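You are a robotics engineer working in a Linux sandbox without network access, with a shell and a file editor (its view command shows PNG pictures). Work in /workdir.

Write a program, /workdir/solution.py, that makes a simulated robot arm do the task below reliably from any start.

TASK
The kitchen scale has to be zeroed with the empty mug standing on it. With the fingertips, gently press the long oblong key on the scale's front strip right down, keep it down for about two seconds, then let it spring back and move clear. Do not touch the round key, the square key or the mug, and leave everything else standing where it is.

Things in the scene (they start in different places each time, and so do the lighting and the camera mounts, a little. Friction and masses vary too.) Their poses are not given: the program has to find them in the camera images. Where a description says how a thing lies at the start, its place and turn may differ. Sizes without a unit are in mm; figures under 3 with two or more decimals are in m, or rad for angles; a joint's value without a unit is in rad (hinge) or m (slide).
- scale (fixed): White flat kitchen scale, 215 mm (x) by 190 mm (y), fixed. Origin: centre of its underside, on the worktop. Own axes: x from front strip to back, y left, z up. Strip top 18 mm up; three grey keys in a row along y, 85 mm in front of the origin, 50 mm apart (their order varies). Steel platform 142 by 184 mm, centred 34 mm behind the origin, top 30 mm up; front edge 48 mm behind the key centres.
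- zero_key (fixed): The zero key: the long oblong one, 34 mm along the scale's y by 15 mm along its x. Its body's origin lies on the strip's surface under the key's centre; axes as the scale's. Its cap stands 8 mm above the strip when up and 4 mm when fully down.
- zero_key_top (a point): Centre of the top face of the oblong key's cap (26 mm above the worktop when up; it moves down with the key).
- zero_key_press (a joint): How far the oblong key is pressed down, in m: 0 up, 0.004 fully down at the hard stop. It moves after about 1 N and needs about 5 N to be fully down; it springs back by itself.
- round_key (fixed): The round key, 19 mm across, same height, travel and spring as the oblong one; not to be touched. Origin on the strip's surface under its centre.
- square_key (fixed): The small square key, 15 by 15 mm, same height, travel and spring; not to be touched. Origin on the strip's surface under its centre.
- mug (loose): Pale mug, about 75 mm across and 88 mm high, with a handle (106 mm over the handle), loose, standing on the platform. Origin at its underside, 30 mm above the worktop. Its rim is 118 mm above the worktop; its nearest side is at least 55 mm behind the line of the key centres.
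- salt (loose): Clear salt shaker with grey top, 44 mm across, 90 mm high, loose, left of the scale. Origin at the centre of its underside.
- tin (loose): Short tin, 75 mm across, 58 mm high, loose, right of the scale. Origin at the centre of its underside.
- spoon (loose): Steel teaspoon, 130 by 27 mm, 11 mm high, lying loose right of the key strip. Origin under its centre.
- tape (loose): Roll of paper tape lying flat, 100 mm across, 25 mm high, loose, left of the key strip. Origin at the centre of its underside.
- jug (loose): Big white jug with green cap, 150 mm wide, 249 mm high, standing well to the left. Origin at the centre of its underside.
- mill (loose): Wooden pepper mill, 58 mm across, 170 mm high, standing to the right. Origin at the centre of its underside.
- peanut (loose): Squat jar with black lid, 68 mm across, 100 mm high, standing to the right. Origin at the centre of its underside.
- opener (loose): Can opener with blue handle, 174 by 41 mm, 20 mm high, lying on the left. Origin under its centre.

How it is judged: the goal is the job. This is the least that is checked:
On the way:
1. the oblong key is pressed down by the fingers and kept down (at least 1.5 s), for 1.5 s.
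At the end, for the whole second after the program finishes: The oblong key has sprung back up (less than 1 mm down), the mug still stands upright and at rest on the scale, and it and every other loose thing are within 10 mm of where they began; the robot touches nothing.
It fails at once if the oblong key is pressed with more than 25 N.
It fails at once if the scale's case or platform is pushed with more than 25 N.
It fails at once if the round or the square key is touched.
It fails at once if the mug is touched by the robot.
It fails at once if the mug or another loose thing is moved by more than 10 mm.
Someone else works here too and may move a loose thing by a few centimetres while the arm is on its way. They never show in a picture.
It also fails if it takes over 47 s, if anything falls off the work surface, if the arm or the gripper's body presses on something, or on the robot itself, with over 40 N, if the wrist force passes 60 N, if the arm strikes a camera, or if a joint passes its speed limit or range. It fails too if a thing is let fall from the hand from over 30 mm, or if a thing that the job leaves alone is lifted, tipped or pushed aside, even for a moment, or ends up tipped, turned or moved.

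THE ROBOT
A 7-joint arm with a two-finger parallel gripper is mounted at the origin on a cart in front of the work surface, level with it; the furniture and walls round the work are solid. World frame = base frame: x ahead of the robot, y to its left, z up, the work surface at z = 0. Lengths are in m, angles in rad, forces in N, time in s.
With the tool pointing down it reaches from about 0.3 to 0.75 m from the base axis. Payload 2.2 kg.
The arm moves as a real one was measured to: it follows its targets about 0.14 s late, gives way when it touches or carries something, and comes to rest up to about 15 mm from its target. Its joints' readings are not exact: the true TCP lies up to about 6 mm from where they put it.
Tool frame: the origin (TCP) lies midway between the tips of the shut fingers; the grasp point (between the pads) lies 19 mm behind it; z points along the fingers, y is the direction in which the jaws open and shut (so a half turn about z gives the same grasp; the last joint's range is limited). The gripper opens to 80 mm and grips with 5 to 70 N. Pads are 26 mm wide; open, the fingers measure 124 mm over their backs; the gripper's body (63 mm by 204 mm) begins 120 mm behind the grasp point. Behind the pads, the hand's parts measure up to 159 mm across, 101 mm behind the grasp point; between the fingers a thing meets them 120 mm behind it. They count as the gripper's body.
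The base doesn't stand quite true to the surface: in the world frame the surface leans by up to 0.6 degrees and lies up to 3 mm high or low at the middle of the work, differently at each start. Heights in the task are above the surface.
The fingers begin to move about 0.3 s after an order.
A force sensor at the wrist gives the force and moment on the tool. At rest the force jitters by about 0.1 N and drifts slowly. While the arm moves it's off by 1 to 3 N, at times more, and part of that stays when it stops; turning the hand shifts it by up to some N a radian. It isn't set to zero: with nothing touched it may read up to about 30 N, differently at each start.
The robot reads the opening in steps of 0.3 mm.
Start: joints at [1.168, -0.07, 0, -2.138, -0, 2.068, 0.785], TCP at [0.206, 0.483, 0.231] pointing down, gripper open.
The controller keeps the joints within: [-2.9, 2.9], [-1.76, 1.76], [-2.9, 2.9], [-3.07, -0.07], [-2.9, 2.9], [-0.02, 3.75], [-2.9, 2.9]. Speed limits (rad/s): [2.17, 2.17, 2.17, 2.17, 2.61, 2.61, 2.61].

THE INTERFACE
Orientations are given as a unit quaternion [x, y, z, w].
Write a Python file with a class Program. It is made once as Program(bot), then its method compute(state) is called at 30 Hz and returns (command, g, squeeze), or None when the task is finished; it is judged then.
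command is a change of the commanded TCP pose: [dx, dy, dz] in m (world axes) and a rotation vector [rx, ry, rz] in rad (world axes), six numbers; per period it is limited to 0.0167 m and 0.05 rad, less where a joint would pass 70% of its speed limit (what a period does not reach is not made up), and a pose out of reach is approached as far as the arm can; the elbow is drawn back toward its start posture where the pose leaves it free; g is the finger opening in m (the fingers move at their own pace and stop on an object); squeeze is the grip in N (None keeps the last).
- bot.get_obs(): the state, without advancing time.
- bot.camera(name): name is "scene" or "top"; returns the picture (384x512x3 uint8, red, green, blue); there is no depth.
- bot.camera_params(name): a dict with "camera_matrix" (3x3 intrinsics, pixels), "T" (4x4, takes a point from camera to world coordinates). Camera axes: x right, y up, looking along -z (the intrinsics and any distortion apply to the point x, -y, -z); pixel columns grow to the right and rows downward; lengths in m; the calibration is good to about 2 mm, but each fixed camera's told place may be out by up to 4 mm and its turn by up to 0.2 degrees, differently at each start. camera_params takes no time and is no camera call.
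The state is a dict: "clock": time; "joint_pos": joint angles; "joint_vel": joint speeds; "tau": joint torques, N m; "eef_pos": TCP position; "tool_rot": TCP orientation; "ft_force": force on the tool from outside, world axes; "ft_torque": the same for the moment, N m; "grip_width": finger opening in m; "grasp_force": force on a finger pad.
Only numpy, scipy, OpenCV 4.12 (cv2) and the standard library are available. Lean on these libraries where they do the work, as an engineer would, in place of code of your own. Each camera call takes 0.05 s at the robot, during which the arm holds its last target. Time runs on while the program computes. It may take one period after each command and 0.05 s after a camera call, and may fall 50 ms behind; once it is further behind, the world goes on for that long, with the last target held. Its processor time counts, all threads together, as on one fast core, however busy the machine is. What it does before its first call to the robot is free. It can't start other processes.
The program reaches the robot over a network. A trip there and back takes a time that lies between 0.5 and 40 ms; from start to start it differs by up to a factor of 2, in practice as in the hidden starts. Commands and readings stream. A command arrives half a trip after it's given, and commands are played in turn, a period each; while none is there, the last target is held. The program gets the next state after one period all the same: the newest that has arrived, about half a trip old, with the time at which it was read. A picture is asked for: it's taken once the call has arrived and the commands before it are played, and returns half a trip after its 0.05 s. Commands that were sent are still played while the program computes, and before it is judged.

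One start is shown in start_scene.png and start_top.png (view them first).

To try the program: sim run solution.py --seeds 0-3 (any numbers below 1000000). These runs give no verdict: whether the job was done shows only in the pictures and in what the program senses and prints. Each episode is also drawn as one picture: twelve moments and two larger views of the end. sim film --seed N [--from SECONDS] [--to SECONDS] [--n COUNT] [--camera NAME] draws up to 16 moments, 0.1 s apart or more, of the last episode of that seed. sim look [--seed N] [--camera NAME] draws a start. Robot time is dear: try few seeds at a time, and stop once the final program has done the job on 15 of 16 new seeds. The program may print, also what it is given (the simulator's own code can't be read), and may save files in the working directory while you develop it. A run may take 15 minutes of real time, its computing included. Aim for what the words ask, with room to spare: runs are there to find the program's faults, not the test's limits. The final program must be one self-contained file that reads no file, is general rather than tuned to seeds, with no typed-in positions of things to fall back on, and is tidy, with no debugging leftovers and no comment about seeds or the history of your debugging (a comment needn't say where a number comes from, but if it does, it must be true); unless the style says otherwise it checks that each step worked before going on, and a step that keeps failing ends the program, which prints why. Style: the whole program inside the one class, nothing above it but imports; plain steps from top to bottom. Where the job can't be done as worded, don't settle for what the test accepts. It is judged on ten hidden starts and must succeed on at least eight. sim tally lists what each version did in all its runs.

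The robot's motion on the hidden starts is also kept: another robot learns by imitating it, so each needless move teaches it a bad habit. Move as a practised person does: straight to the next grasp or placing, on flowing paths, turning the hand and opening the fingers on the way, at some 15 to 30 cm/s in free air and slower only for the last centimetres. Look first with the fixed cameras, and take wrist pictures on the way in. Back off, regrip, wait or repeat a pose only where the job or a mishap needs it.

View /workdir/start_scene.png

View /workdir/start_top.png

```bash
cd /workdir; ls -la; sim --help; sim run --help; sim look --help; sim film --help; nproc
```

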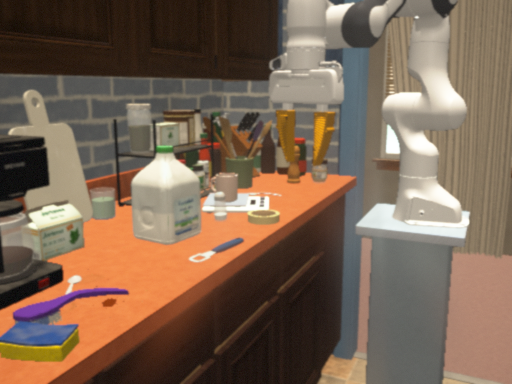

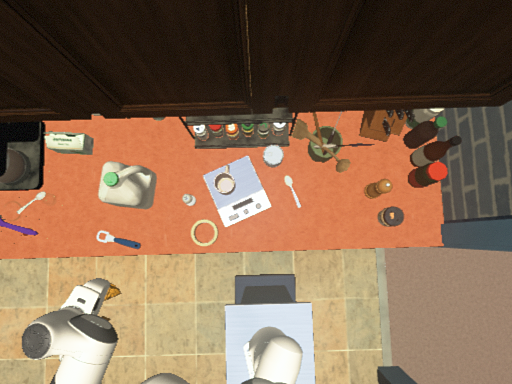

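```text
total 592
drwxr-xr-x  3 agent agent   4096 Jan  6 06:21 .
drwxr-xr-x 23 root  root    4096 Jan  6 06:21 ..
drwxr-xr-x  2 agent agent   4096 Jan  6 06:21 pics
-rw-r--r--  1 agent agent 282173 Jan  1  1970 start_scene.png
-rw-r--r--  1 agent agent 310293 Jan  1  1970 start_top.png
usage: sim [-h] {run,look,film,tally} ...

positional arguments:
  {run,look,film,tally}

options:
  -h, --help            show this help message and exit
usage: sim run [-h] [--seeds SEEDS] [--film] program

positional arguments:
  program

options:
  -h, --help     show this help message and exit
  --seeds SEEDS
  --film
usage: sim look [-h] [--seed SEED] [--camera CAMERA]

options:
  -h, --help       show this help message and exit
  --seed SEED
  --camera CAMERA
usage: sim film [-h] [--seed SEED] [--from START] [--to STOP] [--n N]
                [--camera CAMERA]

options:
  -h, --help       show this help message and exit
  --seed SEED
  --from START
  --to STOP
  --n N
  --camera CAMERA
4
```

```bash
cd /workdir; mkdir -p data; cat > grab.py <<'E'
import numpy as np, cv2, pickle, os, time
class Program:
    def __init__(s,bot):
        d={'obs':bot.get_obs()}
        for c in ('top','scene'):
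            d[c]=bot.camera(c); d[c+'_p']=bot.camera_params(c)
        d['top2']=bot.camera('top')
        n=len(os.listdir('data'))
        pickle.dump(d,open('data/%03d.pkl'%n,'wb'))
        if n<2: print({k:v for k,v in d.items() if k.endswith('_p') or k=='obs'})
    def compute(s,st): return None
E
sim run grab.py --seeds 0-1; ls data pics; sim look --seed 2; sim look --seed 3 --camera top; ls pics
python3 -c "
import cv2
a=cv2.imread('start_top.png')[140:250,180:310];b=cv2.imread('start_scene.png')[150:240,180:310]
cv2.imwrite('z.png',cv2.resize(cv2.vconcat([a,b]),None,fx=6,fy=6,interpolation=cv2.INTER_NEAREST))"
```

View /workdir/z.png

```text
seed 0: ran (1.54 s)
  peaks (forces smoothed over 0.04 s; joint_speed as a share of its limit): {'wrist_N': 0.05, 'joint_speed': 0.0}
  printed:
    {'obs': {'clock': 0.0, 'joint_pos': array([ 1.16799890e+00, -6.93141761e-02, -8.30126457e-04, -2.13747449e+00,
           -2.36709499e-07,  2.06790136e+00,  7.85002052e-01]), 'joint_vel': array([-7.55440913e-04, -5.60521678e-04, -8.26579869e-04, -4.19425996e-04,
            2.36834731e-04,  1.00423938e-03,  5.77844723e-05]), 'tau': array([ 2.46001734e-02, -2.77641689e+01,  7.50964541e-03,  2.26391530e+01,
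            5.53017431e-01,  2.41127460e+00, -2.20582937e-02]), 'eef_pos': array([0.20625893, 0.48297374, 0.23092637]), 'tool_rot': array([ 8.34492925e-01,  5.51018639e-01, -1.23839437e-04,  4.74484408e-05]), 'ft_force': array([ 2.34671744,  4.27910002, -7.15273807]), 'ft_torque': array([ 0.09821993, -0.13620256, -0.05224021]), 'grasp_force': 0.0, 'grip_width': 0.080372}, 'top_p': {'camera_matrix': array([[363.79983397,   0.        , 254.21014748],
           [  0.        , 363.79983397, 195.38498593],
           [  0.        ,   0.        ,   1.        ]]), 'T': array([[ 0.00408596,  0.99468949, -0.10284031,  0.41971844],
           [-0.99998523,  0.00369572, -0.00398488,  0.04175568],
           [-0.00358365,  0.10285507,  0.9946899 ,  1.36132134],
           [ 0.        ,  0.        ,  0.        ,  1.        ]])}, 'scene_p': {'camera_matrix': array([[502.91278048,   0.        , 248.17512136],
           [  0.        , 502.91278048, 184.3977701 ],
           [  0.        ,   0.        ,   1.        ]]), 'T': array([[-0.91556974,  0.06061686, -0.39756466, -0.16630125],
           [-0.4012667 , -0.20352269,  0.89306414,  1.56173421],
           [-0.02677869,  0.97719195,  0.21066274,  0.41086714],
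           [ 0.        ,  0.        ,  0.        ,  1.        ]])}}
seed 1: ran (1.56 s)
  peaks (forces smoothed over 0.04 s; joint_speed as a share of its limit): {'wrist_N': 0.02, 'joint_speed': 0.0}
  printed:
    {'obs': {'clock': 0.0, 'joint_pos': array([ 1.16800034e+00, -6.93153698e-02, -8.26180155e-04, -2.13747720e+00,
            1.69814200e-07,  2.06790679e+00,  7.84999426e-01]), 'joint_vel': array([-7.01373518e-04,  3.74830173e-04,  7.58232746e-04,  1.25216021e-05,
            1.65934136e-04,  2.42788996e-04,  1.14709318e-04]), 'tau': array([-1.25045765e-01, -2.75123695e+01, -1.44275409e-01,  2.27196780e+01,
            5.67641076e-01,  2.43704920e+00, -2.21148741e-02]), 'eef_pos': array([0.20625654, 0.48297549, 0.23092621]), 'tool_rot': array([ 8.34490774e-01,  5.51021896e-01, -1.22228699e-04,  4.63341629e-05]), 'ft_force': array([ 0.57332896, -4.24429817, -1.8488796 ]), 'ft_torque': array([-0.03978239,  0.0038202 , -0.04851066]), 'grasp_force': 0.0, 'grip_width': 0.080372}, 'top_p': {'camera_matrix': array([[363.79983397,   0.        , 254.21014748],
           [  0.        , 363.79983397, 195.38498593],
           [  0.        ,   0.        ,   1.        ]]), 'T': array([[-0.0192797 ,  0.99735699, -0.07005231,  0.43296118],
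           [-0.99978877, -0.01873282,  0.0084553 ,  0.03862963],
           [ 0.00712067,  0.07020053,  0.99750748,  1.35649258],
           [ 0.        ,  0.        ,  0.        ,  1.        ]])}, 'scene_p': {'camera_matrix': array([[502.91278048,   0.        , 248.17512136],
           [  0.        , 502.91278048, 184.3977701 ],
           [  0.        ,   0.        ,   1.        ]]), 'T': array([[-0.9061176 ,  0.09383904, -0.41248652, -0.14770017],
           [-0.42300645, -0.19164798,  0.8856278 ,  1.58202003],
           [ 0.00405425,  0.97696739,  0.21335013,  0.40889872],
           [ 0.        ,  0.        ,  0.        ,  1.        ]])}}
2 run
data:
000.pkl
001.pkl

pics:
picture: /workdir/pics/look_1.png
picture: /workdir/pics/look_2.png
look_1.png
look_2.png
```

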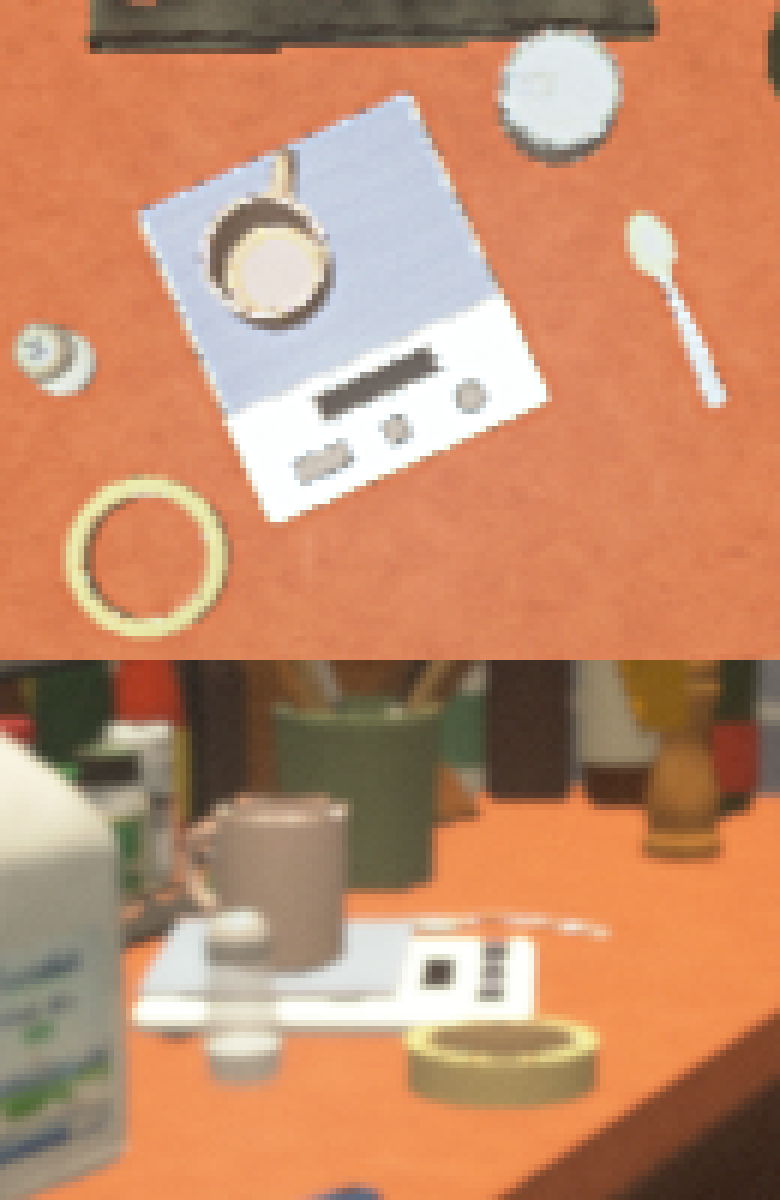

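```bash
cd /workdir; sim run grab.py --seeds 2-11 | grep -v peaks; python3 -c "
import cv2,pickle,glob,numpy as np
D=[pickle.load(open(f,'rb')) for f in sorted(glob.glob('data/*.pkl'))]
for n,sl in (('top',np.s_[110:270,150:340]),('scene',np.s_[120:250,150:340])):
  t=[cv2.resize(d[n][sl][...,::-1],None,fx=2.5,fy=2.5,interpolation=cv2.INTER_CUBIC) for d in D]
  cv2.imwrite(n+'_all.png',cv2.vconcat([cv2.hconcat(t[i:i+4]) for i in (0,4,8)]))
"
```

View /workdir/top_all.png

View /workdir/scene_all.png

```text
seed 2: ran (1.56 s)
seed 3: ran (1.53 s)
seed 4: ran (1.57 s)
seed 5: ran (1.55 s)
seed 6: ran (1.57 s)
seed 7: ran (1.54 s)
seed 8: ran (1.55 s)
seed 9: ran (1.57 s)
seed 10: ran (1.54 s)
seed 11: ran (1.57 s)
10 run
```

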